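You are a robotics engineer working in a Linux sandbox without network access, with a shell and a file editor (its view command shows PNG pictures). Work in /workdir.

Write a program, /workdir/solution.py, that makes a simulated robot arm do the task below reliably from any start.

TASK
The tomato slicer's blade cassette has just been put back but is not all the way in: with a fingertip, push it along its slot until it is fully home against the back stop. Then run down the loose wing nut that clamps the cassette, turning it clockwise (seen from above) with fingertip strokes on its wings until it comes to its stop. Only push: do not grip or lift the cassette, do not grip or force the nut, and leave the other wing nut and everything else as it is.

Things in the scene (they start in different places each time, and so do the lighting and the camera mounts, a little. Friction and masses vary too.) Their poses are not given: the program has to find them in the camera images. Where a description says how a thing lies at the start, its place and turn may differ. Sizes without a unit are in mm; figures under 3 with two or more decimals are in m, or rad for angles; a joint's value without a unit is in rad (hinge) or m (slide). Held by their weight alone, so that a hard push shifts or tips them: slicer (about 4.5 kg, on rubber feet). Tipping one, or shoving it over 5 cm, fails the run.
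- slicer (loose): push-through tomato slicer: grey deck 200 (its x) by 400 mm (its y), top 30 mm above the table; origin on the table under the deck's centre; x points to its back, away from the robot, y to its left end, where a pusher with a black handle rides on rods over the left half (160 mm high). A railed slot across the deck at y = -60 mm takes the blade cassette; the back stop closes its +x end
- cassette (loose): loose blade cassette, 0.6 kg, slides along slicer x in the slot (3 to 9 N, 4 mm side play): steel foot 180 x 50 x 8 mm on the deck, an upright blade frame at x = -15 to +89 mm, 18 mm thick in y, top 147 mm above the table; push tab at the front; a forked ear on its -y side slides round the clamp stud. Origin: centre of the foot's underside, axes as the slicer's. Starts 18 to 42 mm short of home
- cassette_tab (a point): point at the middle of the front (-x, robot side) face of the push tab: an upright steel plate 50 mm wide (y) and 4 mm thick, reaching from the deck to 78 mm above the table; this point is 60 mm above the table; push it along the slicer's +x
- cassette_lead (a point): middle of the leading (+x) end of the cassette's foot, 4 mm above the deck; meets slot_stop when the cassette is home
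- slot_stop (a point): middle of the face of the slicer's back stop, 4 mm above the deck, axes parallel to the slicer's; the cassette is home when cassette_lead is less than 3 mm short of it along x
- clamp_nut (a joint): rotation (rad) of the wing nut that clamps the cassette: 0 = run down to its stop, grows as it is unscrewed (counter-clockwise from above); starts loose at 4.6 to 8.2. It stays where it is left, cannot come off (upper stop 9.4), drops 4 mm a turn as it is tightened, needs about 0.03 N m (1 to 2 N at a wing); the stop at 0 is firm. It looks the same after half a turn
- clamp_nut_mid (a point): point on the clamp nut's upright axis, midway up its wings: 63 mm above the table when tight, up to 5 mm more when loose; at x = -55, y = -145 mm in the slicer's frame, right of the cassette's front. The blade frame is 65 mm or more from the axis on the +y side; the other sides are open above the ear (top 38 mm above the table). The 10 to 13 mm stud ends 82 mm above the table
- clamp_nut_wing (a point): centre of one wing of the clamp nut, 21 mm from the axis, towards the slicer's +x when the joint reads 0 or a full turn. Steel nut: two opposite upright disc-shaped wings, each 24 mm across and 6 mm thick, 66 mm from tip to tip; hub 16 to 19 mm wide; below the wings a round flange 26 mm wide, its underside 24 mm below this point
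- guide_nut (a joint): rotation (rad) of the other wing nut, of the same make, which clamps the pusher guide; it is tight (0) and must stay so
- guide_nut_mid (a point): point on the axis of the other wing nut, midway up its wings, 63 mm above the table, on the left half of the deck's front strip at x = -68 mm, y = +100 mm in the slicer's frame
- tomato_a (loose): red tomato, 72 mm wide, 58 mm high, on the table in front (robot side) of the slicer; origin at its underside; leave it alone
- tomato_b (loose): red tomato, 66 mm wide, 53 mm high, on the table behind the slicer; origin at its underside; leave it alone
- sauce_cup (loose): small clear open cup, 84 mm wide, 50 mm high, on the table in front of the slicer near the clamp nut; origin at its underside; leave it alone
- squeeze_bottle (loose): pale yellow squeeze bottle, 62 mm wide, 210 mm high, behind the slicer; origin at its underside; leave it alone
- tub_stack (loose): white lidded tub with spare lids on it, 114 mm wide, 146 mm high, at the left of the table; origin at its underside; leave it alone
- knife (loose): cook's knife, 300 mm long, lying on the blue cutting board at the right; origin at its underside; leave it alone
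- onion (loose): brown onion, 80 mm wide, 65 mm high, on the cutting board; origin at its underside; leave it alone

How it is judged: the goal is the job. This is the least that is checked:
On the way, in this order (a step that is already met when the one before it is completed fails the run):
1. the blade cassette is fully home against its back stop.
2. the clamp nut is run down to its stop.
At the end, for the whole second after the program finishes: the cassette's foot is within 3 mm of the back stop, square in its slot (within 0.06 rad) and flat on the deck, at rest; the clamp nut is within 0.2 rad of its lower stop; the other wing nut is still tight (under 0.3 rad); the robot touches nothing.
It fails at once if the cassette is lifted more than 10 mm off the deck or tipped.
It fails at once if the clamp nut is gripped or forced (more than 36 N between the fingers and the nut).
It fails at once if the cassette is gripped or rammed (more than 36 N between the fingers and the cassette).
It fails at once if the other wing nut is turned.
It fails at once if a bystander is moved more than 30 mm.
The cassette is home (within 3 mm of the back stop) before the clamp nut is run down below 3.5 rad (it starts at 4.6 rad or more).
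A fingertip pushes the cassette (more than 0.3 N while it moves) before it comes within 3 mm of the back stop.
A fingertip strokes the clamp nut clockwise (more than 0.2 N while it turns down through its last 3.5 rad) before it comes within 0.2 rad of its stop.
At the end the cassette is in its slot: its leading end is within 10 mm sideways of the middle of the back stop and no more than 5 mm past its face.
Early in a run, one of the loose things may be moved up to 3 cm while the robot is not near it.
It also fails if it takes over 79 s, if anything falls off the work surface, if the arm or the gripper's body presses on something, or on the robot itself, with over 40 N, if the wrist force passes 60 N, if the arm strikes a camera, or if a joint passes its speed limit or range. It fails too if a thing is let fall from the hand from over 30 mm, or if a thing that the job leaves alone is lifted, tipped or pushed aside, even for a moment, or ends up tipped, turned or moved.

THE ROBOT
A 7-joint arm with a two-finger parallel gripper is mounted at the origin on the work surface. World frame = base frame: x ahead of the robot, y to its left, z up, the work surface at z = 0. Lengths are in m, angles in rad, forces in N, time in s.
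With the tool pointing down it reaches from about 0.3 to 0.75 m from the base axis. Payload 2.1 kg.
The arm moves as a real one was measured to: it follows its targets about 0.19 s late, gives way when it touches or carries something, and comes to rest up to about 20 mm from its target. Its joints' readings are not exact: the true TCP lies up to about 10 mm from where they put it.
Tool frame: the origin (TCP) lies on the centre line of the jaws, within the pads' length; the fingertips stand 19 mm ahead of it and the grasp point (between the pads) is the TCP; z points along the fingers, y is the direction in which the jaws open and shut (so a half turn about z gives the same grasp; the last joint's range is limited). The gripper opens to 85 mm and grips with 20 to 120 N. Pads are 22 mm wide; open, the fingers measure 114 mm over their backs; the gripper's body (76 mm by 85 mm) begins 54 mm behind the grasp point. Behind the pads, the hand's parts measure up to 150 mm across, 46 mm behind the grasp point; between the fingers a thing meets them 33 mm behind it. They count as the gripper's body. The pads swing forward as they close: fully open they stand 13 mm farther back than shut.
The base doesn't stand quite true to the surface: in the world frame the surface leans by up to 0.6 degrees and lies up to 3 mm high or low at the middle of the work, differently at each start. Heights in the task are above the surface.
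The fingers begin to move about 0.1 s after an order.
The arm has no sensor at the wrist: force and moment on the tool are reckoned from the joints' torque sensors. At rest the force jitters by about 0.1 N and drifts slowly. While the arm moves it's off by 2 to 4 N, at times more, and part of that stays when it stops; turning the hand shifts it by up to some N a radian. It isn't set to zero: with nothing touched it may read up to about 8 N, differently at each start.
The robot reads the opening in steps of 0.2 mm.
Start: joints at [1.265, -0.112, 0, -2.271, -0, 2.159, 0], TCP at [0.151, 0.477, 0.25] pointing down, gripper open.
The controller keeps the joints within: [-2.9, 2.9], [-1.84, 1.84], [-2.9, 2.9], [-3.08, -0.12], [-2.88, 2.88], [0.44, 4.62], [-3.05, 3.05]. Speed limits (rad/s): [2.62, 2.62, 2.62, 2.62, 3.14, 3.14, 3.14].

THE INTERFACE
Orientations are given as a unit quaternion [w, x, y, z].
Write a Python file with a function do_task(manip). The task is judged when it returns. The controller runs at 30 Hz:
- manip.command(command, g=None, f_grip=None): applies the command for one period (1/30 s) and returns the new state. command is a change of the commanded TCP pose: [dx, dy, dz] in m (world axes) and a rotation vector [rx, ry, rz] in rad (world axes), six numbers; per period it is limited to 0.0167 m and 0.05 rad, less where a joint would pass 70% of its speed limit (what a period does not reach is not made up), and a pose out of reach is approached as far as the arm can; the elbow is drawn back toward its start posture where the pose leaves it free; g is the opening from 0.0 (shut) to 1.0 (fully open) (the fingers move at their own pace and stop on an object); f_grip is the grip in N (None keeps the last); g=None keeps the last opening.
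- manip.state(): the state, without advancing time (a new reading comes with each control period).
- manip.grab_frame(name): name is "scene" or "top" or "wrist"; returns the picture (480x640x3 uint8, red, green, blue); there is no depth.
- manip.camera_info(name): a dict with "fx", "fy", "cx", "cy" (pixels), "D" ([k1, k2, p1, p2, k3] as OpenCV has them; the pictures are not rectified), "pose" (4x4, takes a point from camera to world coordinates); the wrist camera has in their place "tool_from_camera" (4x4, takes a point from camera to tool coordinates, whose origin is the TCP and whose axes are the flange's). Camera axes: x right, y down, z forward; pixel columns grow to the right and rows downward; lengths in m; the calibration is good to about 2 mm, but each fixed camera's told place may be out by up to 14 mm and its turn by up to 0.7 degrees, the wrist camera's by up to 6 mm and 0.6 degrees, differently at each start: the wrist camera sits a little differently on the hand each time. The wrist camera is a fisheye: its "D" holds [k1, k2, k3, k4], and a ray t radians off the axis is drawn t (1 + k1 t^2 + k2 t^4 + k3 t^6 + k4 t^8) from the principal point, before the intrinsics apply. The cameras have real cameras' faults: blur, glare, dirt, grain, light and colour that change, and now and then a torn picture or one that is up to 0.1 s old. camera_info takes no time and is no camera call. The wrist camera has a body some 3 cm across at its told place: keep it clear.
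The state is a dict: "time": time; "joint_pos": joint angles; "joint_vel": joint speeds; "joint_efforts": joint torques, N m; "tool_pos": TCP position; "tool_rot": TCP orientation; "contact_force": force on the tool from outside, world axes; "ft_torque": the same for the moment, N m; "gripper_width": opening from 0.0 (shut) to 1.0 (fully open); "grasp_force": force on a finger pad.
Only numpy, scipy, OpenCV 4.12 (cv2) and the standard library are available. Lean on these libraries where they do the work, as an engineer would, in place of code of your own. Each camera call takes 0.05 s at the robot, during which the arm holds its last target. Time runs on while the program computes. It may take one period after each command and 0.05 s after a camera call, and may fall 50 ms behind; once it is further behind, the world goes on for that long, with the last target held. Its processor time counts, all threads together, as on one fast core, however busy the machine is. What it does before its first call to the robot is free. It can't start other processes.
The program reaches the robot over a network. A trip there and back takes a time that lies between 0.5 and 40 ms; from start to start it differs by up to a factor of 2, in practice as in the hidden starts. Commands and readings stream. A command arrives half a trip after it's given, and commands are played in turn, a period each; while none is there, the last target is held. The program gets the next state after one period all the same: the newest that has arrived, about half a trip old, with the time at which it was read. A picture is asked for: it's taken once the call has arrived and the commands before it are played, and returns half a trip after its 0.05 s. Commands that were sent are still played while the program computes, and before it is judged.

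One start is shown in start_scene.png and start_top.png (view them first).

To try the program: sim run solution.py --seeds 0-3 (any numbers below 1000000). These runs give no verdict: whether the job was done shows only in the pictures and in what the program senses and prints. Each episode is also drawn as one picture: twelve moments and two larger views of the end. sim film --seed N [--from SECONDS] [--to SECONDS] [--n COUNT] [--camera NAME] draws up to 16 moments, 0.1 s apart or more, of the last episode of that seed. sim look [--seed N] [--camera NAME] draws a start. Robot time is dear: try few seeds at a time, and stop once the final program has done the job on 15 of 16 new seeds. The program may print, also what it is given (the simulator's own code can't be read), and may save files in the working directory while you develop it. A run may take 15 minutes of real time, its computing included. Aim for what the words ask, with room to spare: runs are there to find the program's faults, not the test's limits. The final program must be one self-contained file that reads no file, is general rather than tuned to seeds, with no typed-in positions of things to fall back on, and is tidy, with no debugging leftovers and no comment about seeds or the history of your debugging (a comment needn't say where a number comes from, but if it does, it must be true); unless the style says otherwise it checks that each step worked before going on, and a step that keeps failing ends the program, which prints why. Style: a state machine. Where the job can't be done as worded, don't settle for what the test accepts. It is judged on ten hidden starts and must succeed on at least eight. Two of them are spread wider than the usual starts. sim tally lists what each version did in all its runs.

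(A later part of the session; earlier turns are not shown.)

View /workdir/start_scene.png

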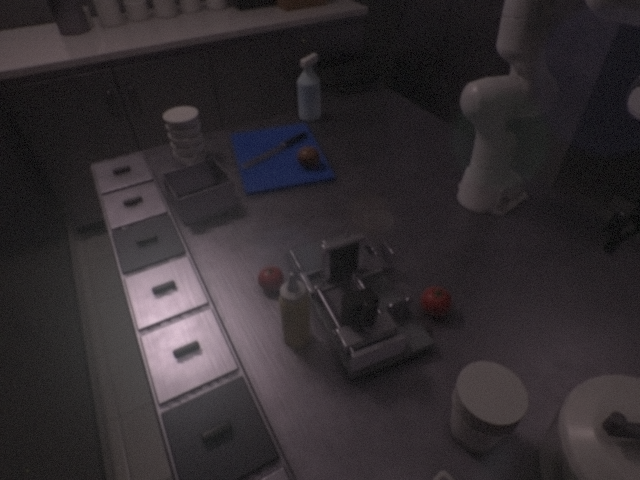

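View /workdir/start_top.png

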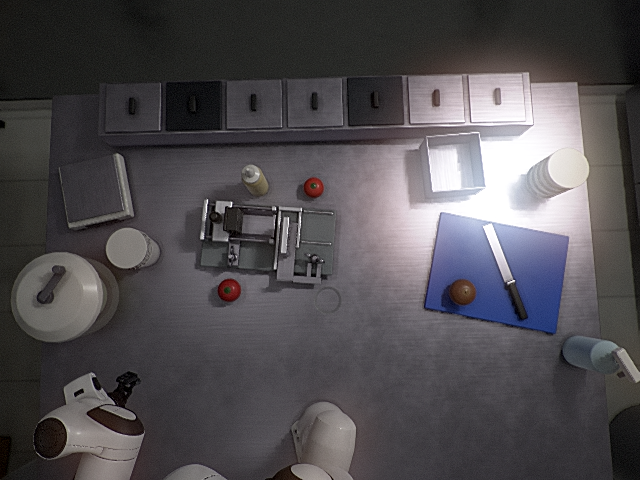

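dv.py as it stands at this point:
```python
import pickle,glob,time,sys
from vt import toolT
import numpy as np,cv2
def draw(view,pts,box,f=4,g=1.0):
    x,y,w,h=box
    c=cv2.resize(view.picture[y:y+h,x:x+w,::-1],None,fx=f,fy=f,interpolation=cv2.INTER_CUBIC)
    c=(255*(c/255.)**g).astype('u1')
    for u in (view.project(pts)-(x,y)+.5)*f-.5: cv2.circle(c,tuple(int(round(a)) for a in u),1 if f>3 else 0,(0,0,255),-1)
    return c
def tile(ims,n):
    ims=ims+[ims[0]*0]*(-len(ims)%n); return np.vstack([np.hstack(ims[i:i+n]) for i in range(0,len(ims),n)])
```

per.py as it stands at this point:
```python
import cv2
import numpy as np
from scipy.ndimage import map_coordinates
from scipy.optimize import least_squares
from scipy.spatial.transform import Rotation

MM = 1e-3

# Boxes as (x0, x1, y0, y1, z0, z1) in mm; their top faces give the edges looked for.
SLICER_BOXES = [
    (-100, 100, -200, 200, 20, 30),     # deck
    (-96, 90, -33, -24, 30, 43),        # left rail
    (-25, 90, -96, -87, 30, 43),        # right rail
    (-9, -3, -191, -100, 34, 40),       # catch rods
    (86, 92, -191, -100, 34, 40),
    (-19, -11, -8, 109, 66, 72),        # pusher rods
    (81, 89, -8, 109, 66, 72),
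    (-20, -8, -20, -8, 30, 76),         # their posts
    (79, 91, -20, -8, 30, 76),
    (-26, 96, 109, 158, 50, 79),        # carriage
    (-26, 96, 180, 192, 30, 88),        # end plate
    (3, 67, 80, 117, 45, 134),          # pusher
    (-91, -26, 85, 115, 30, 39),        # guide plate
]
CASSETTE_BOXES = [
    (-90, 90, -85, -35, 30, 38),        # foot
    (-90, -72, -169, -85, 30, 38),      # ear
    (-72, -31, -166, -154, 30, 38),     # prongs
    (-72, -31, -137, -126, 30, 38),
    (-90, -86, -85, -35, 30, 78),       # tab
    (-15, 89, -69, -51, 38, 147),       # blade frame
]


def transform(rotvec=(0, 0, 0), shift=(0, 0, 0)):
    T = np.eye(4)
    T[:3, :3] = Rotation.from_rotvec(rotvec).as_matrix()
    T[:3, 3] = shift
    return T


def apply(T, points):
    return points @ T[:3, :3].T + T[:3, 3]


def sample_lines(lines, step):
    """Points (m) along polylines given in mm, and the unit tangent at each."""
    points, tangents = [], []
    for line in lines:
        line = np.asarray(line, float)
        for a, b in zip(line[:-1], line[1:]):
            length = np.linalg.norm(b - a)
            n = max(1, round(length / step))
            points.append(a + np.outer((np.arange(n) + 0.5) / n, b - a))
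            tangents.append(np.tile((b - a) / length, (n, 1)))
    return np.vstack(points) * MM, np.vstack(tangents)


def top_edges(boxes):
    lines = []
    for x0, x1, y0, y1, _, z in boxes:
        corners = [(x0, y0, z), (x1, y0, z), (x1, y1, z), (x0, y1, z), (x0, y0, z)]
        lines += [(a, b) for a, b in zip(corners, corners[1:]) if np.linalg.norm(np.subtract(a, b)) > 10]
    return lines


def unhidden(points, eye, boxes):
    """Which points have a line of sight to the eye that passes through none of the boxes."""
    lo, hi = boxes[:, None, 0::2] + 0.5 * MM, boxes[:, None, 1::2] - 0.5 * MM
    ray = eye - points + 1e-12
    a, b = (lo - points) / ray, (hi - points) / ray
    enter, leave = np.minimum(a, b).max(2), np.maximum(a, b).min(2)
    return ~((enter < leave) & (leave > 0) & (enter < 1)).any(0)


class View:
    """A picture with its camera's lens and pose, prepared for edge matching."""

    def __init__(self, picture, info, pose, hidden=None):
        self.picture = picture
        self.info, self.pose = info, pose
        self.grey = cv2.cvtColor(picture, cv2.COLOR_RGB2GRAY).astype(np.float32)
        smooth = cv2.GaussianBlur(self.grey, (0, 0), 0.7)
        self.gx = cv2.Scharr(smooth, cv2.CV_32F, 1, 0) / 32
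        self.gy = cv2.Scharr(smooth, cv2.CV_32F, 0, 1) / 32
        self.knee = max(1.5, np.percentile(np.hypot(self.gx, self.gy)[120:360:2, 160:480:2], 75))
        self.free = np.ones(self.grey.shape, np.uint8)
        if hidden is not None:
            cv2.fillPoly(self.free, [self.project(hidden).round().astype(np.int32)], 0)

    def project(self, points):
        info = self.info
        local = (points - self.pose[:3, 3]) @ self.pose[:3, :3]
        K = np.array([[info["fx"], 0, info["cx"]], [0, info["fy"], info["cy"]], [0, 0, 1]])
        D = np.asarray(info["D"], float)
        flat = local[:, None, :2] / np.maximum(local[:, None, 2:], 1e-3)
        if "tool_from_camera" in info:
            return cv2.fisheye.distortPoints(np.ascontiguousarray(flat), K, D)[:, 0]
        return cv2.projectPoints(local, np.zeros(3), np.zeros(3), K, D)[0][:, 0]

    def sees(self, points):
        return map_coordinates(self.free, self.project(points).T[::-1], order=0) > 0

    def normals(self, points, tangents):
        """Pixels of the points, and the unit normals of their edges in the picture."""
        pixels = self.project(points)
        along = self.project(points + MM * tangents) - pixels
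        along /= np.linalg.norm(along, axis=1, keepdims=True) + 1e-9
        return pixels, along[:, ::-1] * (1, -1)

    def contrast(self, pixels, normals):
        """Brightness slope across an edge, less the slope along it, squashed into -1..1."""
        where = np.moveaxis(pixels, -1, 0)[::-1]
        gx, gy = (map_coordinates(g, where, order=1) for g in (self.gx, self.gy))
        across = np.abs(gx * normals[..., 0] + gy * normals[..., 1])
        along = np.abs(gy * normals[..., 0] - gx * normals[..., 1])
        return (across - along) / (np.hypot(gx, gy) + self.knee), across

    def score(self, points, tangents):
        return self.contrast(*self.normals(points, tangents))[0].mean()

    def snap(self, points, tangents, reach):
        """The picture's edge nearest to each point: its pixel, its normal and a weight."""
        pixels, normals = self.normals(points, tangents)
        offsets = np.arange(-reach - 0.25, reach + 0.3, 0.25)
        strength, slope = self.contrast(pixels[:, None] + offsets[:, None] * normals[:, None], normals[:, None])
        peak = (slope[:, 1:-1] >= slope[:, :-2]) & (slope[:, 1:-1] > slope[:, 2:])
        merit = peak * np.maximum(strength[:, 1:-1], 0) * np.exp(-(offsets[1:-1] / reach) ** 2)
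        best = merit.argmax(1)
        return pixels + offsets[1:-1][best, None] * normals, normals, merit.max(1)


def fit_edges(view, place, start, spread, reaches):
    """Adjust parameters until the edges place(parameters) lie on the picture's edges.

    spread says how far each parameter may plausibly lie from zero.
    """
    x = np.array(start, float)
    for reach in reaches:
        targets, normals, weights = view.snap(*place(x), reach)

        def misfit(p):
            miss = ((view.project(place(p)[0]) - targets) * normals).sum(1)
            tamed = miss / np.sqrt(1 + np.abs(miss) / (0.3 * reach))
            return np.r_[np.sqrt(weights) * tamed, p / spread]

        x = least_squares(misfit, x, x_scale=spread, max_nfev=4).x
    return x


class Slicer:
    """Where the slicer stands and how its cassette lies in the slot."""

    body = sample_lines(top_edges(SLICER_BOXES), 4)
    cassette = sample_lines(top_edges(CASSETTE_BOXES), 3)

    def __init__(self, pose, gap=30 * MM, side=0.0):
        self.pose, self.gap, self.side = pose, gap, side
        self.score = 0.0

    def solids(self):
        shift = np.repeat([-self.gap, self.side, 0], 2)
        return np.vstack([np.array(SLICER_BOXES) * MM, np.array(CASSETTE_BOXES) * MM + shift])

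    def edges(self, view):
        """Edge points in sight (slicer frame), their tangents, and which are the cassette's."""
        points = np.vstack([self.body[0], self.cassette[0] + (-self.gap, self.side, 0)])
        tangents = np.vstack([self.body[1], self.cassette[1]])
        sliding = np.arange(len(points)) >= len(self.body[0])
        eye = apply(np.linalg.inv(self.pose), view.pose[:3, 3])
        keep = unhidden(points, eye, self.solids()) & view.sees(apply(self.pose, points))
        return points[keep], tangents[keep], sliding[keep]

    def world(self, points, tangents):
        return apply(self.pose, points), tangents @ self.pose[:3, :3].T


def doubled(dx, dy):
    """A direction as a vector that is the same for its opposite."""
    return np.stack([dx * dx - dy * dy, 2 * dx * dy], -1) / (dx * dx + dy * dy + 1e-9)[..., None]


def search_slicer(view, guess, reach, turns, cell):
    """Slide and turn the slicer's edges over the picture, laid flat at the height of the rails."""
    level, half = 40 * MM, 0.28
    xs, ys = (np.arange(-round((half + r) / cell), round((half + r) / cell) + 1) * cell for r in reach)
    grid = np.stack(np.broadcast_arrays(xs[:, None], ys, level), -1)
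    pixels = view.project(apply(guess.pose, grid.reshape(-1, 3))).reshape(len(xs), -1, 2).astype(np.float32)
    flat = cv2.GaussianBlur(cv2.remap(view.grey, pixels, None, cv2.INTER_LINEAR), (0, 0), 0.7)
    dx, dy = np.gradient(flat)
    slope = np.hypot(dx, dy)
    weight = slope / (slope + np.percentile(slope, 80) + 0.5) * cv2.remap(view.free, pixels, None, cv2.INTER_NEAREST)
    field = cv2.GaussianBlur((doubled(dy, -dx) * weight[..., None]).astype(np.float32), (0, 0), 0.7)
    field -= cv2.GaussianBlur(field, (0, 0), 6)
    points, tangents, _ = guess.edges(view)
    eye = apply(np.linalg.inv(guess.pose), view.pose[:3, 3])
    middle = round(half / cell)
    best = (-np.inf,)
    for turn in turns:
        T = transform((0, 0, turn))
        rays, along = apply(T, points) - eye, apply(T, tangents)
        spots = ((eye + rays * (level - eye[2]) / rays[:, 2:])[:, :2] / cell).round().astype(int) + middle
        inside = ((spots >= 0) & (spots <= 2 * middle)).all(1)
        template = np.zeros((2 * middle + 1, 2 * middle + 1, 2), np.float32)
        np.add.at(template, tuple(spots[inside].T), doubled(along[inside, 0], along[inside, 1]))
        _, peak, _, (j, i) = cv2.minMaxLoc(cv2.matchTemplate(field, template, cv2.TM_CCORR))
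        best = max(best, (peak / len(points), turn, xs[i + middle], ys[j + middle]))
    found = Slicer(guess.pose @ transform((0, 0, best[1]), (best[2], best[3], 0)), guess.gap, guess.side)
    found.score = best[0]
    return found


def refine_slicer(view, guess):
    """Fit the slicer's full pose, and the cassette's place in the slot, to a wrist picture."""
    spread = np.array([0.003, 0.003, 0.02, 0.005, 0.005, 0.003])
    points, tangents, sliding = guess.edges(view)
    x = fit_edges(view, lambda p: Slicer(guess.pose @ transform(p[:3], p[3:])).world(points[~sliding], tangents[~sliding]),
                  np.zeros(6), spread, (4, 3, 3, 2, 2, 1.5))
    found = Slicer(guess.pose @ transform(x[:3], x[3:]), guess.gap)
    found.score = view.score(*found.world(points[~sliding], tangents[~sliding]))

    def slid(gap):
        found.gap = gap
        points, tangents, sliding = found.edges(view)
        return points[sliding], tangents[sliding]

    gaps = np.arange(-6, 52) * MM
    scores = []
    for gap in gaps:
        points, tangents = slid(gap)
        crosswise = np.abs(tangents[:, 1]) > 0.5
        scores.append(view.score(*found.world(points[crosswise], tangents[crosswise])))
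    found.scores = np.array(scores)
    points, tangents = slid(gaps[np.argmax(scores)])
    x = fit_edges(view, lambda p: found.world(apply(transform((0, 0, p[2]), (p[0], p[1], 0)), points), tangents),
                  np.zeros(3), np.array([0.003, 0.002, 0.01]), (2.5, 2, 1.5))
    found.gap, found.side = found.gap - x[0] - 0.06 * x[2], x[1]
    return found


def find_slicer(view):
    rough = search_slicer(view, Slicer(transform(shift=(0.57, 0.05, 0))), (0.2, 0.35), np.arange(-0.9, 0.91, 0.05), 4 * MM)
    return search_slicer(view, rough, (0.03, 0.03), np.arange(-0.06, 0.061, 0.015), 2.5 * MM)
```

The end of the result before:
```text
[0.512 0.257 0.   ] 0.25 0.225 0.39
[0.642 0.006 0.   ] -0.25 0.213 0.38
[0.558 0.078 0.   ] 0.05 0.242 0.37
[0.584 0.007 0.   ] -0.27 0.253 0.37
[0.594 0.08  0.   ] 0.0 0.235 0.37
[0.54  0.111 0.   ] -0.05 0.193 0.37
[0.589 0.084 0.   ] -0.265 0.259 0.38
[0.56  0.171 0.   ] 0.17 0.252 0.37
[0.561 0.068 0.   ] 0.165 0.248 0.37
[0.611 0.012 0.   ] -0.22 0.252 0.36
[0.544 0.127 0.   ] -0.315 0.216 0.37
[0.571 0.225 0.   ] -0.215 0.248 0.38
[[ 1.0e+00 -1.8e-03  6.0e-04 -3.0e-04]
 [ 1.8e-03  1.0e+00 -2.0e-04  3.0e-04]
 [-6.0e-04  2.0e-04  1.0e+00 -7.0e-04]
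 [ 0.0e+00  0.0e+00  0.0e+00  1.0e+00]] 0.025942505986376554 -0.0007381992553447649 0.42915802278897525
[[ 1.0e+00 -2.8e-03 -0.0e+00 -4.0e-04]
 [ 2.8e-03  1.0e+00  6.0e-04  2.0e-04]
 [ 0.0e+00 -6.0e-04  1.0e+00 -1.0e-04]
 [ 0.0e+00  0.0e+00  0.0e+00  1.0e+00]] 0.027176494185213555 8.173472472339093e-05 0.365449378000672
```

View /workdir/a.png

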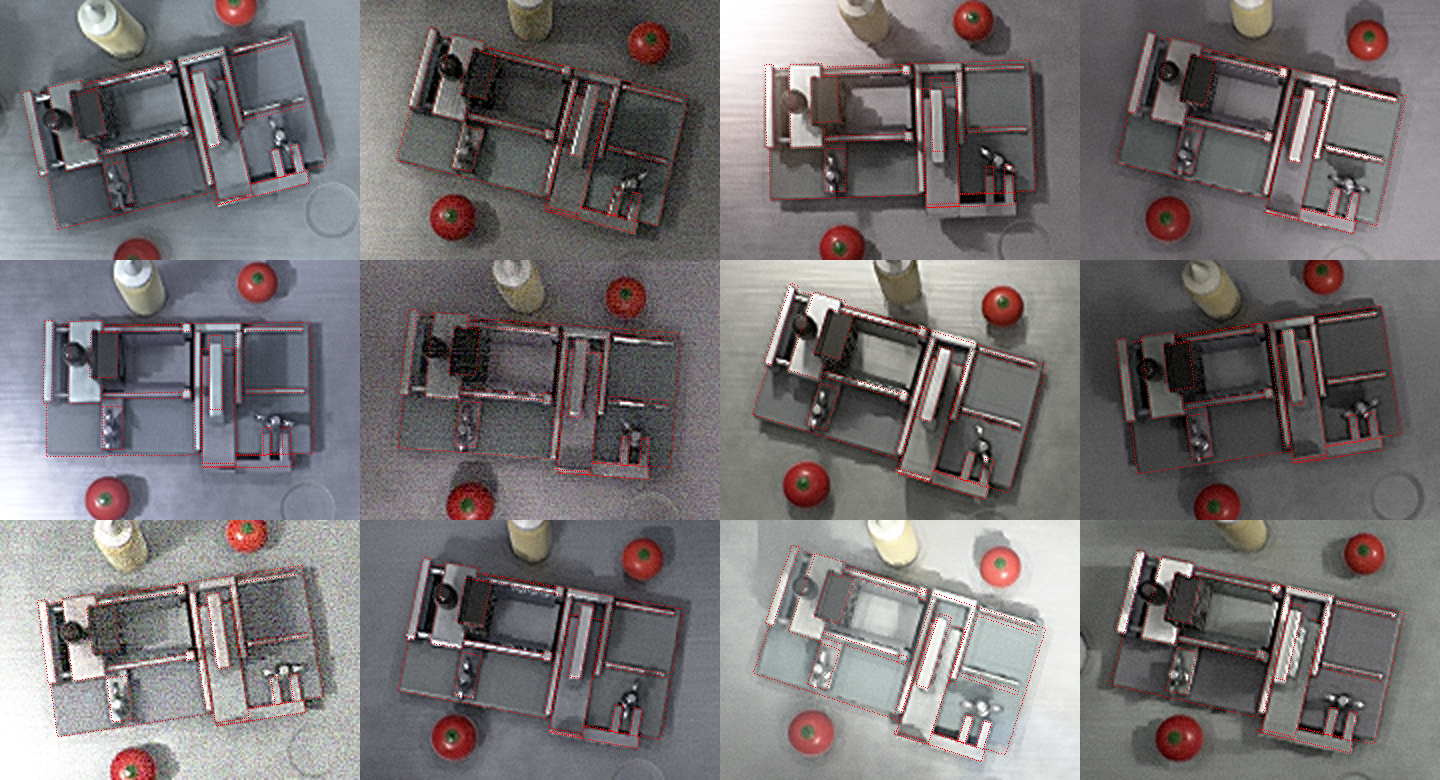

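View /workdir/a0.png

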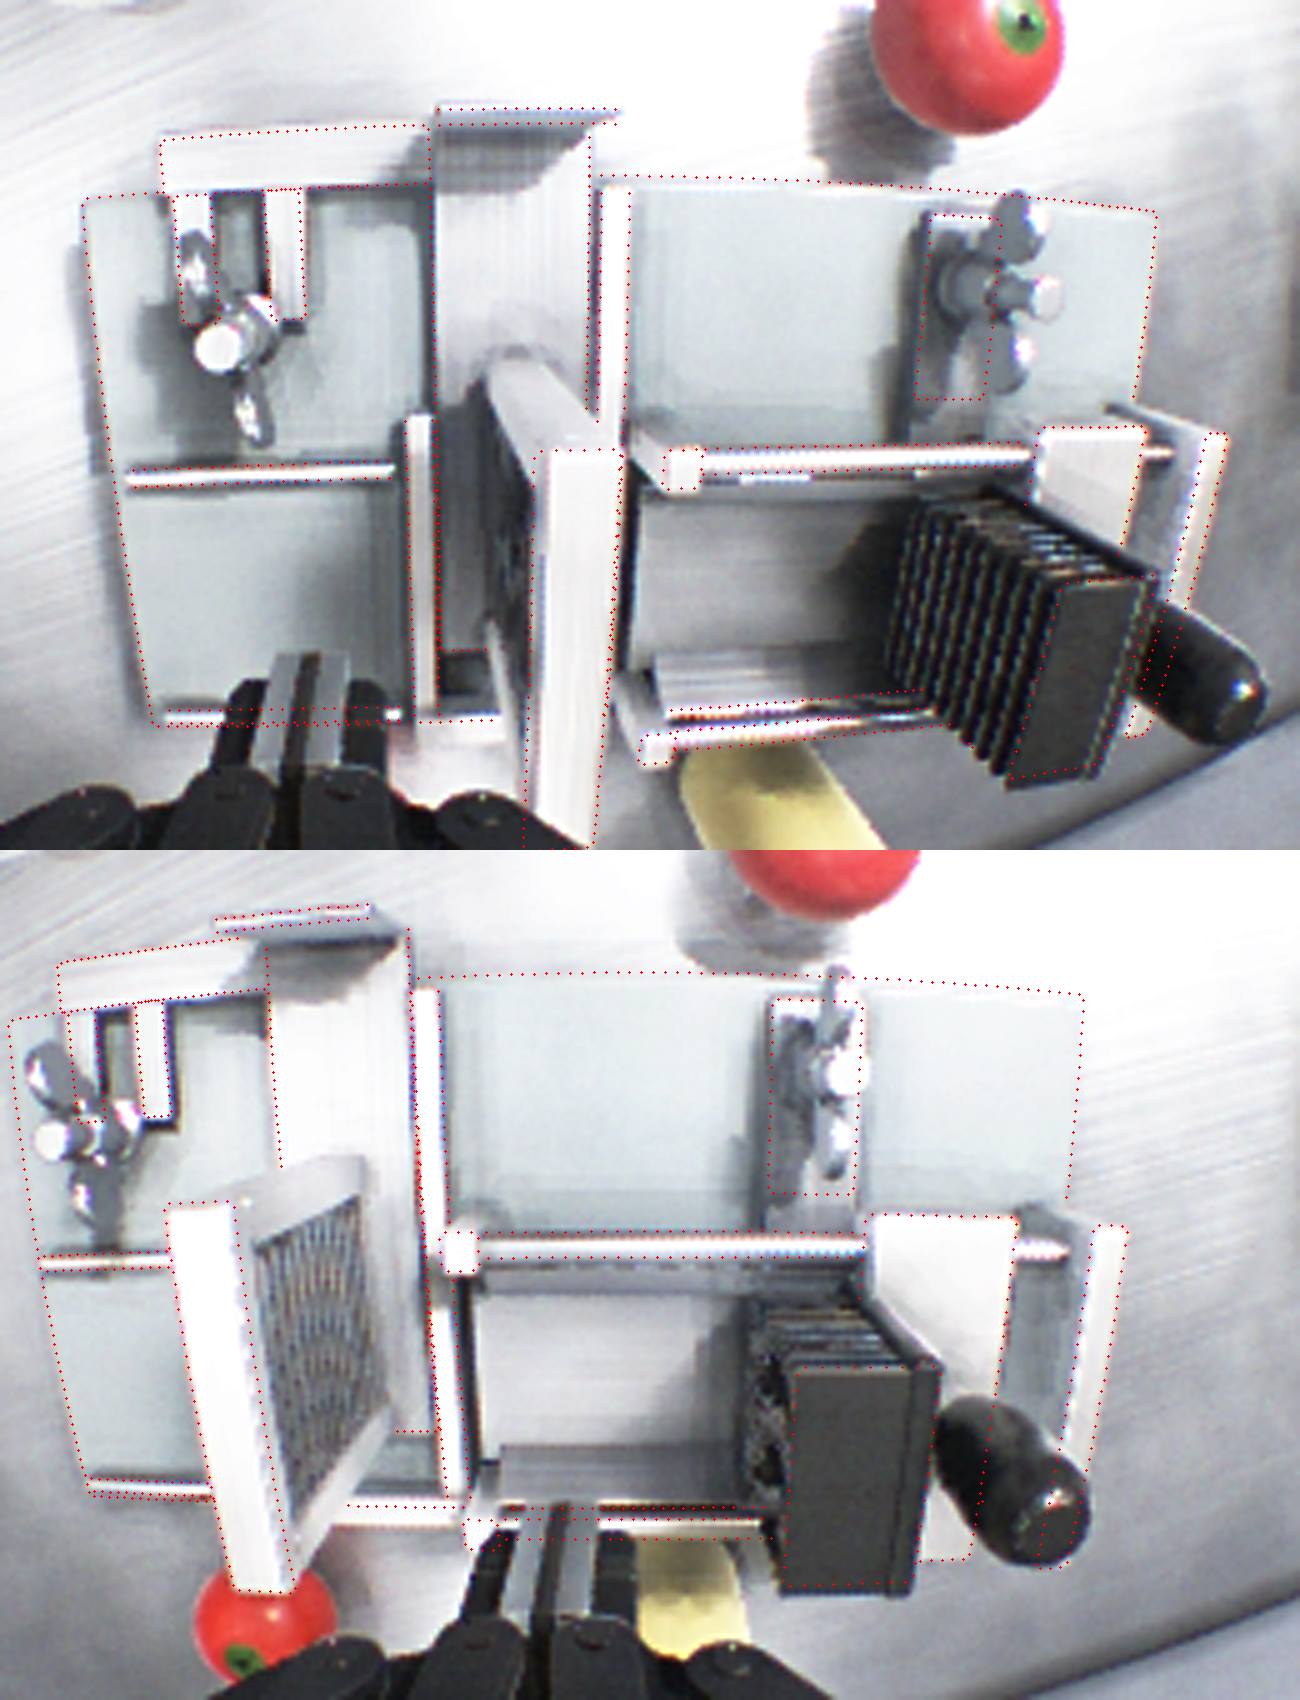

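```bash
cd /workdir; cat > g2.py <<'E'
from dv import *; from per import *
fr=[pickle.load(open(f,'rb'))['wrist'] for f in sorted(glob.glob('d/start_0*'))+sorted(glob.glob('d/s_*'))]
vs=[View(im,ci,ci['tool_from_camera']) for ci,im in fr]
L=[]
for s in (1,-1):
    L+=[[(-7,42.5*s,6),(7,42.5*s,6)],[(11,42.5*s,0),(11,42.5*s,-20)],[(-11,44*s,1),(-11,44*s,-24)],
        [(-7,55.5*s,-4),(-7,55.5*s,-20)],[(-11,75*s,-45),(-11,69.5*s,-89)],[(-11,73.5*s,-39.5),(-11,68.5*s,-37.5)]]
L+=[[(-13.5,53,-38),(-13.5,50,-34)],[(-13.5,-55.7,-39.4),(-13.5,-51,-34.5)],[(-19.5,36.8,-63.9),(-19.5,24.1,-76.4)],[(-19.5,24.8,-58.3),(-19.5,17.2,-66.5)],[(-19.5,-32.5,-52.3),(-19.5,-20.9,-64.7)],[(-15,12,-57.3),(-15,-14,-57.3)],[(-11,-56,-41.5),(-11,-64,-42)]]
L=np.array(L,float)
def cal(v,L):
    P,D=sample_lines(L,1.5)
    g=np.arange(-7,7.1,1.0)*MM
    c=[(x,y,z) for x in g for y in g for z in g[1::2] if x*x+y*y+z*z<(8.5*MM)**2]
    c=np.array(c);Ps,Ds=P[::2],D[::2]
    sc=v.contrast(*v.normals((Ps+c[:,None]).reshape(-1,3),np.tile(Ds,(len(c),1))))[0].reshape(len(c),-1).mean(1)
    eye=v.pose[:3,3]
    mv=lambda p:transform(shift=eye)@transform(p[:3],p[3:])@transform(shift=-eye)
    x=fit_edges(v,lambda p:(apply(mv(p),P),D),np.r_[0,0,0,c[sc.argmax()]],np.array([.003]*3+[.01]*3),(2.5,2,1.5,1.5))
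    return x,mv(x),v.score(apply(mv(x),P),D)
for it in range(3):
    t=time.process_time();R=[cal(v,L) for v in vs];print((time.process_time()-t)/13)
    X=np.array([r[0] for r in R]);print((X*1e3).round(1),(X.mean(0)*1e3).round(1),np.round([r[2] for r in R],2),np.linalg.norm(X[:,3:],axis=1).round(4))
    for i in range(len(L)):
        if i in(0,1,6,7):continue
        P,D=sample_lines([L[i]],1.5);u=((np.arange(len(P))+.5)/len(P))[:,None]
        n=np.cross((1,0,0),D[0])
        sn=[v.snap(apply(r[1],P),D,2.5) for v,r in zip(vs,R)]
        f=lambda q:np.concatenate([np.sqrt(w)*((v.project(apply(r[1],P+MM*n*(q[0]*(1-u)+q[1]*u)))-t)*nn).sum(1) for v,r,(t,nn,w) in zip(vs,R,sn)])
        q=least_squares(f,[0,0],loss='soft_l1',f_scale=.3);L[i]+=np.outer(q.x,n)
        if it==2:print(L[i].round(1).tolist(),q.fun.std().round(2),np.mean([s[2].mean() for s in sn]).round(2))
cv2.imwrite('a.png',tile([draw(v,apply(r[1],sample_lines(L,3)[0]),(130,260,340,140),2,.7) for v,r in zip(vs,R)][:10],2))
E
python3 g2.py
```

View /workdir/a.png

```text
0.15787990653846154
[[-1.2 -2.2 -1.2  4.  -1.3 -3. ]
 [ 1.2 -1.7  0.4  3.2  5.  -2.1]
 [ 3.2 -2.2  2.   5.4  0.6 -0.2]
 [ 0.3 -2.4 -0.3  0.4  0.7 -3.9]
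 [ 0.5 -1.6 -0.8  0.2  1.   3.4]
 [ 3.  -2.6  1.9 -3.1 -0.3  1.2]
 [ 0.9 -2.7 -0.1  1.1 -0.8 -5.3]
 [ 2.1 -1.6  0.1  1.   2.8 -2.4]
 [ 2.6 -0.7  1.7  1.6  3.3 -2.7]
 [ 2.  -2.9  1.   1.3 -1.3 -2.4]
 [-0.  -2.2 -0.1  4.9  4.6  1.4]
 [ 2.9 -1.2  0.9  5.8 -0.2  1.2]
 [ 0.8 -2.   1.4 -1.1  1.2 -4.5]] [ 1.4 -2.   0.5  1.9  1.2 -1.5] [0.77 0.77 0.76 0.77 0.69 0.7  0.72 0.75 0.74 0.7  0.76 0.73 0.77] [0.0052 0.0063 0.0054 0.004  0.0035 0.0033 0.0055 0.0038 0.0045 0.003
 0.0069 0.0059 0.0048]
0.1621659707692308
[[-1.9 -0.5 -1.8  3.8 -1.3 -2.9]
 [ 0.3 -0.6 -0.   3.   4.9 -2. ]
 [ 3.4 -1.5  1.9  5.2  0.5 -0.3]
 [-0.7 -0.8 -0.2  0.2  0.5 -3.5]
 [ 0.2 -0.4 -1.3  0.1  1.   3.5]
 [ 2.1 -1.1  2.9 -3.1 -0.5  1.4]
 [ 0.4 -1.4 -0.5  1.  -0.8 -5.2]
 [ 1.6 -0.4 -1.6  0.8  2.9 -2.3]
 [ 3.5 -0.1  4.   1.9  3.3 -2.3]
 [ 2.1 -2.5 -0.3  1.2 -1.2 -2.6]
 [-1.  -1.4 -0.7  4.7  4.5  1.6]
 [ 3.4 -0.3  0.5  5.8 -0.   1.1]
 [ 0.  -1.1  1.4 -1.2  1.1 -4.5]] [ 1.  -0.9  0.3  1.8  1.2 -1.4] [0.81 0.8  0.8  0.81 0.74 0.75 0.78 0.79 0.82 0.75 0.8  0.79 0.81] [0.005  0.0061 0.0053 0.0036 0.0036 0.0034 0.0053 0.0037 0.0045 0.0031
 0.0067 0.0059 0.0048]
0.16467647507692307
[[-1.8 -0.2 -2.   3.7 -1.3 -2.9]
 [-0.1 -0.1 -0.1  3.   4.9 -1.9]
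 [ 3.5 -1.2  2.1  5.2  0.5 -0.4]
 [-0.9 -0.3 -0.4  0.2  0.5 -3.5]
 [-0.1 -0.1 -1.4  0.   1.   3.5]
 [ 1.9 -0.6  2.9 -3.1 -0.5  1.4]
 [ 0.  -1.1 -0.6  0.9 -0.8 -5.1]
 [ 1.3  0.  -1.6  0.7  2.8 -2.3]
 [ 3.5  0.2  3.9  1.9  3.3 -2.3]
 [ 2.  -2.1 -0.4  1.1 -1.2 -2.6]
 [-1.4 -1.1 -1.   4.6  4.5  1.6]
 [ 3.4  0.   0.5  5.7 -0.1  1.1]
 [-0.3 -0.5  1.1 -1.3  1.1 -4.5]] [ 0.9 -0.5  0.3  1.7  1.1 -1.4] [0.81 0.81 0.8  0.81 0.75 0.75 0.79 0.79 0.82 0.75 0.81 0.8  0.82] [0.0049 0.006  0.0052 0.0035 0.0036 0.0035 0.0053 0.0037 0.0044 0.0031
 0.0066 0.0058 0.0048]
[[-11.0, 44.1, 1.0], [-11.0, 44.0, -24.0]] 0.21 0.87
[[-7.0, 56.0, -4.0], [-7.0, 55.9, -20.0]] 0.21 0.81
[[-11.0, 75.1, -45.0], [-11.0, 69.2, -89.0]] 0.24 0.85
[[-11.0, 73.5, -39.4], [-11.0, 68.6, -37.2]] 0.36 0.76
[[-11.0, -44.2, 1.0], [-11.0, -44.3, -24.0]] 0.24 0.85
[[-7.0, -56.1, -4.0], [-7.0, -56.2, -20.0]] 0.29 0.87
[[-11.0, -74.5, -44.9], [-11.0, -69.1, -89.0]] 0.34 0.76
[[-11.0, -73.6, -39.3], [-11.0, -68.7, -37.0]] 0.44 0.75
[[-13.5, 53.9, -37.3], [-13.5, 50.1, -33.9]] 0.33 0.79
[[-13.5, -55.7, -39.3], [-13.5, -52.5, -33.2]] 0.31 0.7
[[-19.5, 36.2, -63.3], [-19.5, 24.4, -76.7]] 0.34 0.72
[[-19.5, 25.2, -58.7], [-19.5, 17.8, -67.1]] 0.23 0.75
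[[-19.5, -32.2, -52.0], [-19.5, -21.1, -64.9]] 0.19 0.85
[[-15.0, 12.0, -57.7], [-15.0, -14.0, -57.7]] 0.63 0.7
[[-11.0, -56.4, -37.9], [-11.0, -64.0, -41.0]] 0.31 0.74
```

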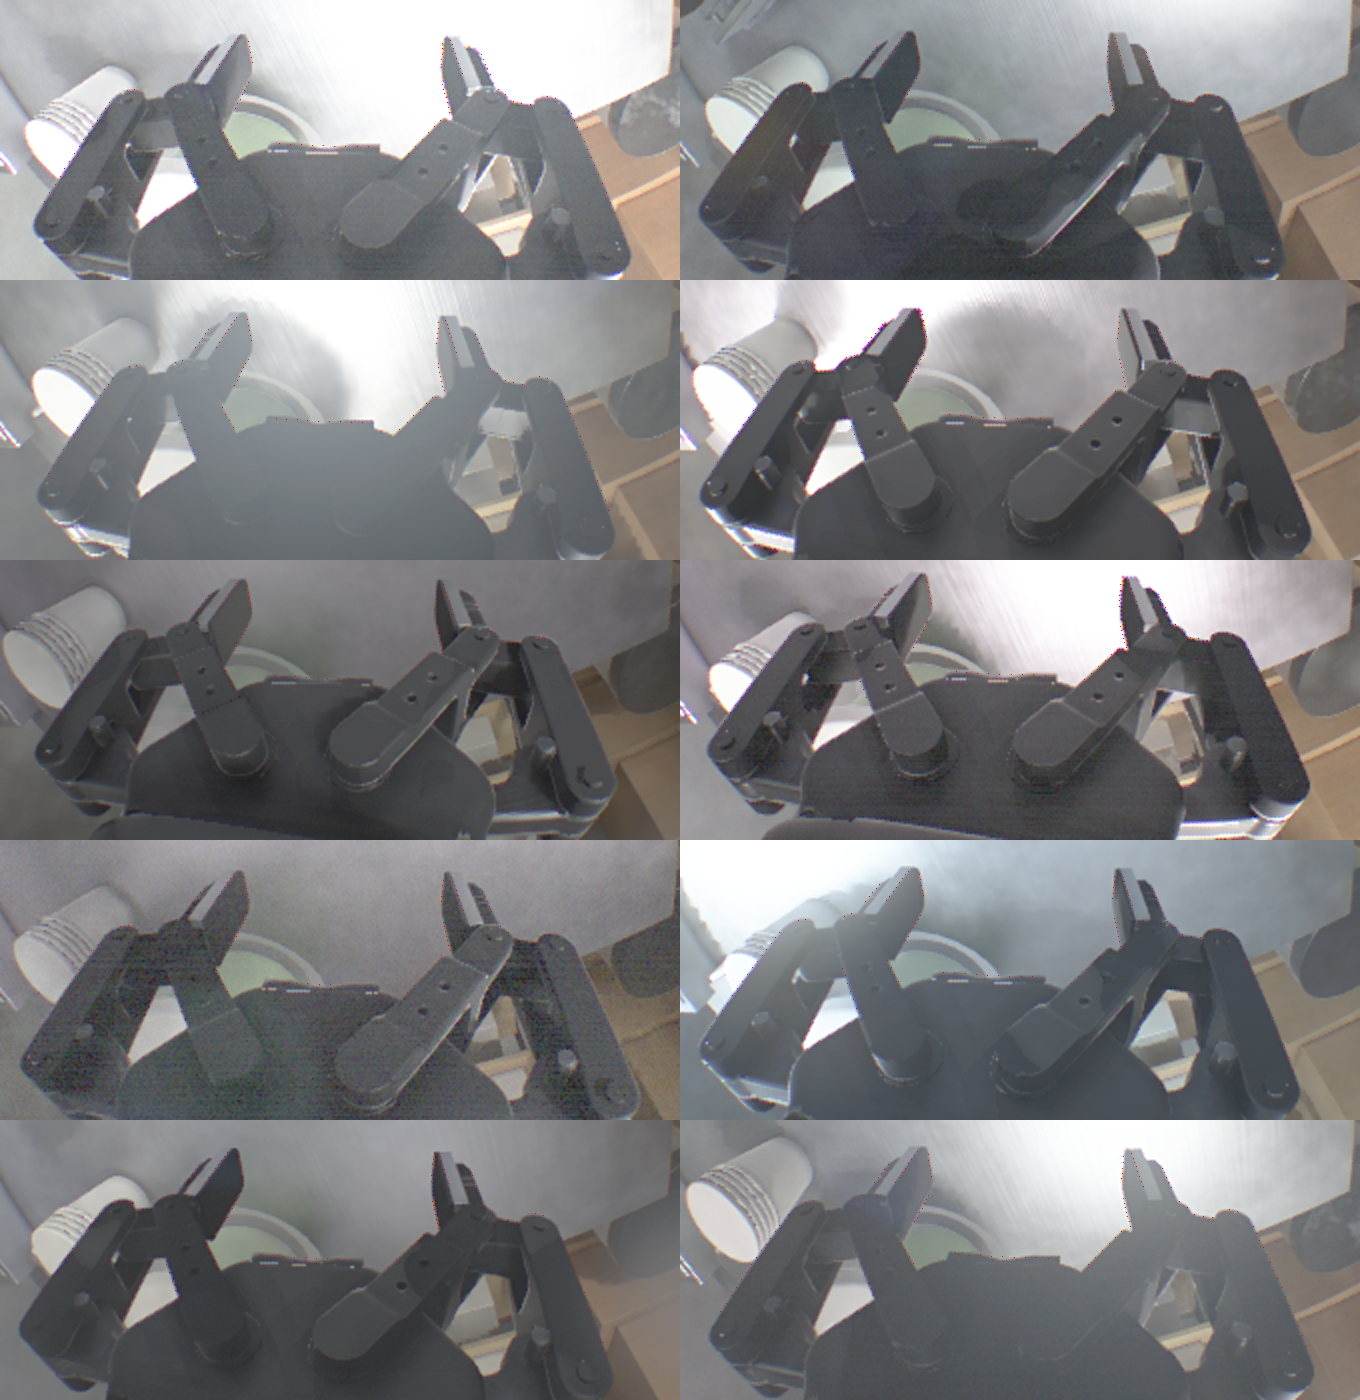

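```bash
cd /workdir; python3 - <<'E'
per=open('per.py').read()
body=per[per.index('def transform'):]
head='''"""Push the slicer's blade cassette home, then run its clamp nut down, with the shut fingertips.

The top camera gives the slicer's rough place. The wrist camera, first calibrated on the
outline of the open fingers, gives its exact pose, the cassette's gap and the nut's angle.
Pushes and strokes end on force, and each is checked with the wrist camera afterwards.
"""
from collections import deque

import cv2
import numpy as np
from scipy.ndimage import map_coordinates
from scipy.optimize import least_squares
from scipy.spatial.transform import Rotation

MM = 1e-3
DT = 1 / 30

# Shapes, in mm. Boxes are (x0, x1, y0, y1, z0, z1) in the slicer's frame, cassette home.
SLICER_BOXES = [
    (-100, 100, -200, 200, 20, 30),     # deck
    (-96, 90, -33, -24, 30, 43),        # left rail
    (-25, 90, -96, -87, 30, 43),        # right rail
    (-9, -3, -191, -100, 34, 40),       # rods on the right half
    (86, 92, -191, -100, 34, 40),
    (-19, -11, -8, 109, 66, 72),        # pusher rods
    (81, 89, -8, 109, 66, 72),
    (-20, -8, -20, -8, 30, 76),         # their posts
    (79, 91, -20, -8, 30, 76),
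    (-26, 96, 109, 158, 50, 79),        # carriage
    (-26, 96, 180, 192, 30, 88),        # end plate
    (3, 67, 80, 117, 45, 134),          # pusher
    (-91, -26, 85, 115, 30, 39),        # guide plate
]
CASSETTE_BOXES = [
    (-90, 90, -85, -35, 30, 38),        # foot
    (-90, -72, -169, -85, 30, 38),      # ear
    (-72, -31, -166, -154, 30, 38),     # prongs
    (-72, -31, -137, -126, 30, 38),
    (-90, -86, -85, -35, 30, 78),       # tab
    (-15, 89, -69, -51, 38, 147),       # blade frame
]
# Edges of the open hand as the wrist camera sees them, in the tool frame.
HAND_LINES = [
    [(x, side * y, z) for x, y, z in line] for side in (1, -1) for line in (
        [(-7, 42.5, 6), (7, 42.5, 6)], [(11, 42.5, 0), (11, 42.5, -20)],
        [(-11, 44.1, 1), (-11, 44.1, -24)], [(-7, 56, -4), (-7, 56, -20)],
        [(-11, 74.8, -45), (-11, 69.2, -89)], [(-11, 73.5, -39.4), (-11, 68.6, -37.1)])
] + [
    [(-13.5, 53.9, -37.3), (-13.5, 50.1, -33.9)], [(-13.5, -55.7, -39.3), (-13.5, -52.5, -33.2)],
    [(-19.5, 36.2, -63.3), (-19.5, 24.4, -76.7)], [(-19.5, 25.2, -58.7), (-19.5, 17.8, -67.1)],
    [(-19.5, -32.2, -52), (-19.5, -21.1, -64.9)], [(-15, 12, -57.7), (-15, -14, -57.7)],
]
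# Outline round what the shut hand hides from the wrist camera, in the tool frame.
HAND_SHADOW = np.array([(-13, 17, 20), (-13, 19, -17), (-13, 33, -20), (-13, 68, -62), (-40, 60, -110),
                        (-40, -60, -110), (-13, -68, -62), (-13, -33, -20), (-13, -19, -17), (-13, -17, 20)]) * MM
PAD_HALF_WIDTH = 11 * MM

# Places of the fingertip and of what it works on, in the slicer's frame.
TAB = np.array([-90, -60, 55]) * MM
NUT = np.array([-55, -145, 63]) * MM
SURVEY = np.array([-20, -70, 225]) * MM
CLOSE_UP = np.array([0, -160, 115]) * MM
CLEAR_HEIGHT = 115 * MM
STROKE_HEIGHT = 54 * MM
STROKE_RADIUS = 31 * MM
ENTRY_RADIUS = 54 * MM

# The hand's attitudes in the slicer's frame. It leans back when pushing, so that the tip
# leads, and turns side-on and leans away from the blade frame when stroking.
HAND_DOWN = Rotation.from_euler("x", np.pi)
HAND_PUSH = Rotation.from_euler("y", -0.1) * HAND_DOWN
HAND_STROKE = Rotation.from_euler("z", np.pi / 2) * Rotation.from_euler("y", -0.15) * HAND_DOWN


# ---------------------------------------------------------------- seeing

'''
rest='''

def calibrate_wrist(view):
    """The wrist camera's true pose on the hand, from a view (in the tool frame) of the open fingers."""
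    points, tangents = sample_lines(HAND_LINES, 1.5)
    shifts = np.mgrid[-7:8, -7:8, -8:9:2].reshape(3, -1).T * MM
    shifts = shifts[np.linalg.norm(shifts, axis=1) < 8.5 * MM]
    trials = (points[::2] + shifts[:, None]).reshape(-1, 3), np.tile(tangents[::2], (len(shifts), 1))
    scores = view.contrast(*view.normals(*trials))[0].reshape(len(shifts), -1).mean(1)
    eye = view.pose[:3, 3]

    def moved(p):
        return transform(p[:3], p[3:] + eye) @ transform(shift=-eye)

    x = fit_edges(view, lambda p: (apply(moved(p), points), tangents), np.r_[0, 0, 0, shifts[scores.argmax()]],
                  np.repeat([0.003, 0.01], 3), (2.5, 2, 1.5, 1.5))
    return np.linalg.inv(moved(x)) @ view.pose, view.score(apply(moved(x), points), tangents)


def wing_angle(view, slicer):
    """Direction of the clamp nut's wings from the slicer's x, within a quarter turn either way."""
    eye = apply(np.linalg.inv(slicer.pose), view.pose[:3, 3])
    semi_axes = np.array([12, 3, 12]) * MM
    phase = np.linspace(0, 2 * np.pi, 48, endpoint=False)[:, None]
    angles = np.arange(-np.pi / 2, np.pi / 2, 0.03)
    scores = np.zeros(len(angles))
    for i, angle in enumerate(angles):
        for wing in (angle, angle + np.pi):
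            T = transform((0, 0, wing), NUT + (0, 0, 2 * MM)) @ transform(shift=(21 * MM, 0, 0))
            sight = apply(np.linalg.inv(T), eye) / semi_axes
            a = np.cross(sight, (1, 0, 0))
            b = np.cross(sight, a)
            a, b = a / np.linalg.norm(a), b / np.linalg.norm(b)
            rim = (np.cos(phase) * a + np.sin(phase) * b) * semi_axes
            along = (np.cos(phase) * b - np.sin(phase) * a) * semi_axes
            along /= np.linalg.norm(along, axis=1, keepdims=True)
            outer = rim[:, 0] > -7 * MM
            scores[i] += view.score(*slicer.world(apply(T, rim[outer]), along[outer] @ T[:3, :3].T))
    return angles[scores.argmax()], scores


# ---------------------------------------------------------------- moving

class Failure(Exception):
    """The job cannot go on."""


class Arm:
    """Steers the shut fingertip, trimming out the arm's sag and friction from its readings."""

    TIP = np.array([0, 0, 19 * MM])
    LAG = 6             # periods by which the arm trails its target

    def __init__(self, manip):
        self.manip = manip
        self.state = manip.state()
        self.sent = self.state["tool_pos"].copy()
        self.attitude = self.rotation
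        self.path = deque([self.tip], maxlen=self.LAG)
        self.tips = deque([self.tip], maxlen=9)
        self.forces = deque([self.state["contact_force"]], maxlen=3)
        self.trim = np.zeros(3)
        self.tare()

    @property
    def time(self):
        return self.state["time"]

    @property
    def rotation(self):
        return Rotation.from_quat(np.roll(self.state["tool_rot"], -1))

    @property
    def tip(self):
        return self.state["tool_pos"] + self.rotation.apply(self.TIP)

    @property
    def velocity(self):
        return (self.tips[-1] - self.tips[0]) / (DT * (self.tips.maxlen - 1))

    @property
    def force(self):
        return np.mean(self.forces, axis=0) - self.zero

    def tare(self):
        self.zero = np.mean(self.forces, axis=0)

    def step(self, point, attitude=None, error=None):
        """One period towards point; error is the miss to trim out, if any."""
        attitude = self.attitude if attitude is None else attitude
        if error is not None:
            self.trim = np.clip(self.trim + 2.5 * DT * error, -20 * MM, 20 * MM)
        target = point + self.trim - attitude.apply(self.TIP)
        change = np.r_[target - self.sent, (attitude * self.attitude.inv()).as_rotvec()]
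        self.state = self.manip.command(change, g=0.0, f_grip=30)
        self.sent, self.attitude = target, attitude
        self.path.append(point)
        self.tips.append(self.tip)
        self.forces.append(self.state["contact_force"])

    def move(self, goal, attitude=None, speed=0.25, guard=None):
        """Glide to goal. With a guard (N), stop and return False on feeling more than that."""
        start, first = self.path[-1], self.attitude
        turn = np.zeros(3) if attitude is None else (attitude * first.inv()).as_rotvec()
        seconds = 1.5 * max(np.linalg.norm(goal - start) / speed, np.linalg.norm(turn) / 1.3, 0.25)
        for u in np.linspace(0, 1, int(seconds / DT) + 1)[1:]:
            u = u * u * (3 - 2 * u)
            error = None if guard is None else self.path[0] - self.tip
            self.step(start + u * (goal - start), Rotation.from_rotvec(u * turn) * first, error)
            if guard is not None and np.linalg.norm(self.force) > guard:
                return False
        return True

    def settle(self, tolerance=2 * MM, guard=None):
        """Trim until the tip is on its last goal, for a second at most."""
        for i in range(self.LAG + 30):
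            error = self.path[-1] - self.tip
            if guard is not None and np.linalg.norm(self.force) > guard:
                return False
            if i >= self.LAG and np.linalg.norm(error) < tolerance:
                break
            self.step(self.path[-1], error=error if i >= self.LAG else None)
        return True

    def rest(self):
        """Hold the target until the arm is still."""
        for i in range(40):
            self.step(self.path[-1])
            if i >= self.LAG and np.linalg.norm(self.velocity) < 3 * MM:
                break

    def relax(self):
        """Take the target back to where the tip is, which lets the force off."""
        self.move(self.tip - self.trim, speed=0.1)

    def picture(self, camera):
        """The median of three frames, which removes tears and much of the grain."""
        a, b, c = (self.manip.grab_frame(camera) for _ in range(3))
        return np.maximum(np.minimum(a, b), np.minimum(np.maximum(a, b), c))


# ---------------------------------------------------------------- the job

class Job:
    """The state machine: each state is a method that returns the next one, or None when done."""

    def __init__(self, manip):
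        self.arm = Arm(manip)
        self.wrist = manip.camera_info("wrist")
        self.top = manip.camera_info("top")
        self.mount = self.slicer = self.wings = None
        self.failures = {}

    def run(self):
        state = self.calibrate
        while state is not None:
            state = state()

    def say(self, text):
        print(f"{self.arm.time:5.1f} s: {text}")

    def retry(self, state, why):
        self.say(why)
        self.failures[state] = self.failures.get(state, 0) + 1
        if self.failures[state] >= 3:
            raise Failure(why)
        return state

    def place(self, point):
        return apply(self.slicer.pose, np.asarray(point))

    def attitude(self, hand):
        return Rotation.from_matrix(self.slicer.pose[:3, :3]) * hand

    def local_tip(self):
        return apply(np.linalg.inv(self.slicer.pose), self.arm.tip)

    def rise(self, height=CLEAR_HEIGHT):
        self.arm.move(self.place((*self.local_tip()[:2], height)), speed=0.15)

    def look(self, point, reach):
        """Measure the slicer from point, searching within reach of where it is thought to be."""
        self.arm.move(self.place(point), self.attitude(HAND_DOWN), speed=0.35)
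        self.arm.rest()
        tool = transform(self.arm.rotation.as_rotvec(), self.arm.state["tool_pos"])
        view = View(self.arm.picture("wrist"), self.wrist, tool @ self.mount, apply(tool, HAND_SHADOW))
        found = self.slicer
        if reach > 15 * MM:
            found = search_slicer(view, found, (reach, reach), np.arange(-0.15, 0.151, 0.025), 3 * MM)
        found = search_slicer(view, found, (15 * MM, 15 * MM), np.arange(-0.03, 0.031, 0.015), 2 * MM)
        found = refine_slicer(view, found)
        self.wings = wing_angle(view, found)[0]
        self.say(f"slicer match {found.score:.2f}, cassette gap {found.gap / MM:.1f} mm, wings at {self.wings:.2f} rad")
        if found.score < 0.2:
            return False
        self.slicer = found
        return True

    def calibrate(self):
        view = View(self.arm.picture("wrist"), self.wrist, self.wrist["tool_from_camera"])
        self.mount, score = calibrate_wrist(view)
        if score < 0.4:
            return self.retry(self.calibrate, "the wrist camera does not show the fingers")
        return self.locate

    def locate(self):
        self.slicer = find_slicer(View(self.arm.picture("top"), self.top, self.top["pose"]))
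        if self.slicer.score < 0.12:
            return self.retry(self.locate, "the top camera does not show the slicer")
        return self.survey

    def survey(self):
        if not self.look(SURVEY, 90 * MM):
            return self.retry(self.survey, "the wrist camera does not show the slicer")
        return self.inspect

    def inspect(self):
        if not self.look(CLOSE_UP, 40 * MM):
            return self.retry(self.survey, "the close view does not show the slicer")
        return self.push

    def push(self):
        arm, ahead = self.arm, self.slicer.pose[:3, 0]
        home = TAB - (PAD_HALF_WIDTH, 0, 0)
        start = home - (self.slicer.gap + 14 * MM, 0, 0)
        arm.move(self.place((*start[:2], CLEAR_HEIGHT)), self.attitude(HAND_PUSH))
        arm.settle()
        arm.tare()
        if not (arm.move(self.place(start), speed=0.08, guard=10) and arm.settle(guard=10)):
            self.rise()
            return self.retry(self.inspect, "touched something on the way down to the tab")
        arm.tare()
        point = start.copy()
        while point[0] < home[0] + 40 * MM and -arm.force @ ahead < 15:
            point[0] += DT * (0.025 if self.local_tip()[0] < home[0] - 8 * MM else 0.012)
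            error = arm.path[0] - arm.tip
            arm.step(self.place(point), error=error - ahead * (error @ ahead))
        self.say(f"push ended {(home[0] - self.local_tip()[0]) / MM:.1f} mm short of home at {-arm.force @ ahead:.1f} N")
        arm.move(self.place(home - (15 * MM, 0, 0)), speed=0.1)
        self.rise()
        return self.check_cassette

    def check_cassette(self):
        if not self.look(CLOSE_UP, 15 * MM):
            return self.retry(self.check_cassette, "the close view does not show the slicer")
        if self.slicer.gap > 2.5 * MM:
            return self.retry(self.push, "the cassette is not home")
        return self.stroke

    def stroke(self):
        arm = self.arm

        def circle(angle, radius, height=STROKE_HEIGHT):
            return self.place((NUT[0] + radius * np.cos(angle), NUT[1] + radius * np.sin(angle), height))

        angle = self.wings - np.pi / 2
        arm.move(circle(angle, ENTRY_RADIUS, CLEAR_HEIGHT), self.attitude(HAND_STROKE))
        arm.settle()
        arm.tare()
        if not (arm.move(circle(angle, ENTRY_RADIUS), speed=0.08, guard=10) and arm.settle(guard=10)
                and arm.move(circle(angle, STROKE_RADIUS + 3 * MM), speed=0.05, guard=10)):
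            self.rise()
            return self.retry(self.check_cassette, "touched something on the way in between the wings")
        arm.tare()
        first, radius = angle, STROKE_RADIUS + 3 * MM
        while first - angle < 11.5:
            x, y, z = self.local_tip() - (NUT[0], NUT[1], STROKE_HEIGHT)
            reached = np.arctan2(y, x)
            forward = self.slicer.pose[:3, :3] @ (np.sin(reached), -np.cos(reached), 0)
            if -arm.force @ forward > 9 or np.linalg.norm(arm.force) > 16:
                break
            angle -= 0.7 * DT
            radius = np.clip(radius + 2 * DT * (STROKE_RADIUS - np.hypot(x, y)), 25 * MM, 45 * MM)
            arm.trim[:2] *= 1 - DT
            arm.step(circle(angle, radius), error=np.array([0, 0, -z]))
        self.say(f"stroke ended after {first - angle:.1f} rad, tip at {reached:.2f} rad, {-arm.force @ forward:.1f} N")
        arm.move(circle(reached + 0.35, STROKE_RADIUS + 3 * MM), speed=0.1)
        self.rise()
        return self.check_nut

    def check_nut(self):
        if not self.look(CLOSE_UP, 15 * MM):
            return self.retry(self.check_nut, "the close view does not show the slicer")
        return None


def do_task(manip):
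    job = Job(manip)
    try:
        job.run()
    except Failure as why:
        print(f"Giving up: {why}")
'''
open('solution.py','w').write(head+body+rest)
E
cat > mkdev.sh <<'X'
cat solution.py > dev.py; cat >> dev.py <<'E'

import pickle,os,time as _t
_do=do_task
LOG=dict(states=[],looks=[],says=[])
_step=Arm.step
def step(self,*a,**k):
    _step(self,*a,**k); LOG['states'].append((self.time,self.tip,self.path[-1],self.trim.copy(),self.force,self.state))
Arm.step=step
_ref=refine_slicer
def refine_slicer(view,guess):
    f=_ref(view,guess); LOG['looks'].append(dict(im=view.picture,pose=view.pose,info=view.info,guess=guess.pose,found=f.pose,gap=f.gap,n=len(LOG['states']),mount=JOB[0].mount)); return f
JOB=[]
_init=Job.__init__
def init(self,m): _init(self,m); JOB.append(self)
Job.__init__=init
_say=Job.say
def say(self,t): _say(self,t); LOG['says'].append((len(LOG['states']),t))
Job.say=say
def do_task(m):
    try: _do(m)
    finally:
        f='/workdir/d/r_%d_%d.pkl'%(_t.time(),os.getpid()); print(f); pickle.dump(LOG,open(f,'wb'))
E
X
sh mkdev.sh; sim run dev.py --seeds 0
```

```text
seed 0: ran (39.2 s, 1.52 s of it while the program computed)
  peaks (forces smoothed over 0.04 s; joint_speed as a share of its limit): {'wrist_N': 24.78, 'joint_speed': 0.29}
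  printed:
      3.8 s: slicer match 0.49, cassette gap 26.6 mm, wings at -0.28 rad
      5.8 s: slicer match 0.45, cassette gap 26.6 mm, wings at -0.16 rad
     14.0 s: push ended 4.4 mm short of home at 15.0 N
     16.6 s: slicer match 0.46, cassette gap 5.0 mm, wings at 0.26 rad
     16.6 s: the cassette is not home
     24.3 s: push ended 4.3 mm short of home at 15.0 N
     27.1 s: slicer match 0.47, cassette gap 5.2 mm, wings at -0.19 rad
     27.1 s: the cassette is not home
     34.7 s: push ended 4.2 mm short of home at 15.3 N
     37.4 s: slicer match 0.48, cassette gap 5.1 mm, wings at -0.10 rad
     37.4 s: the cassette is not home
    Giving up: the cassette is not home
    /workdir/d/r_1799217580_5970.pkl
seed 0 drawn, picture: /workdir/pics/film_15_0.png
1 run
```

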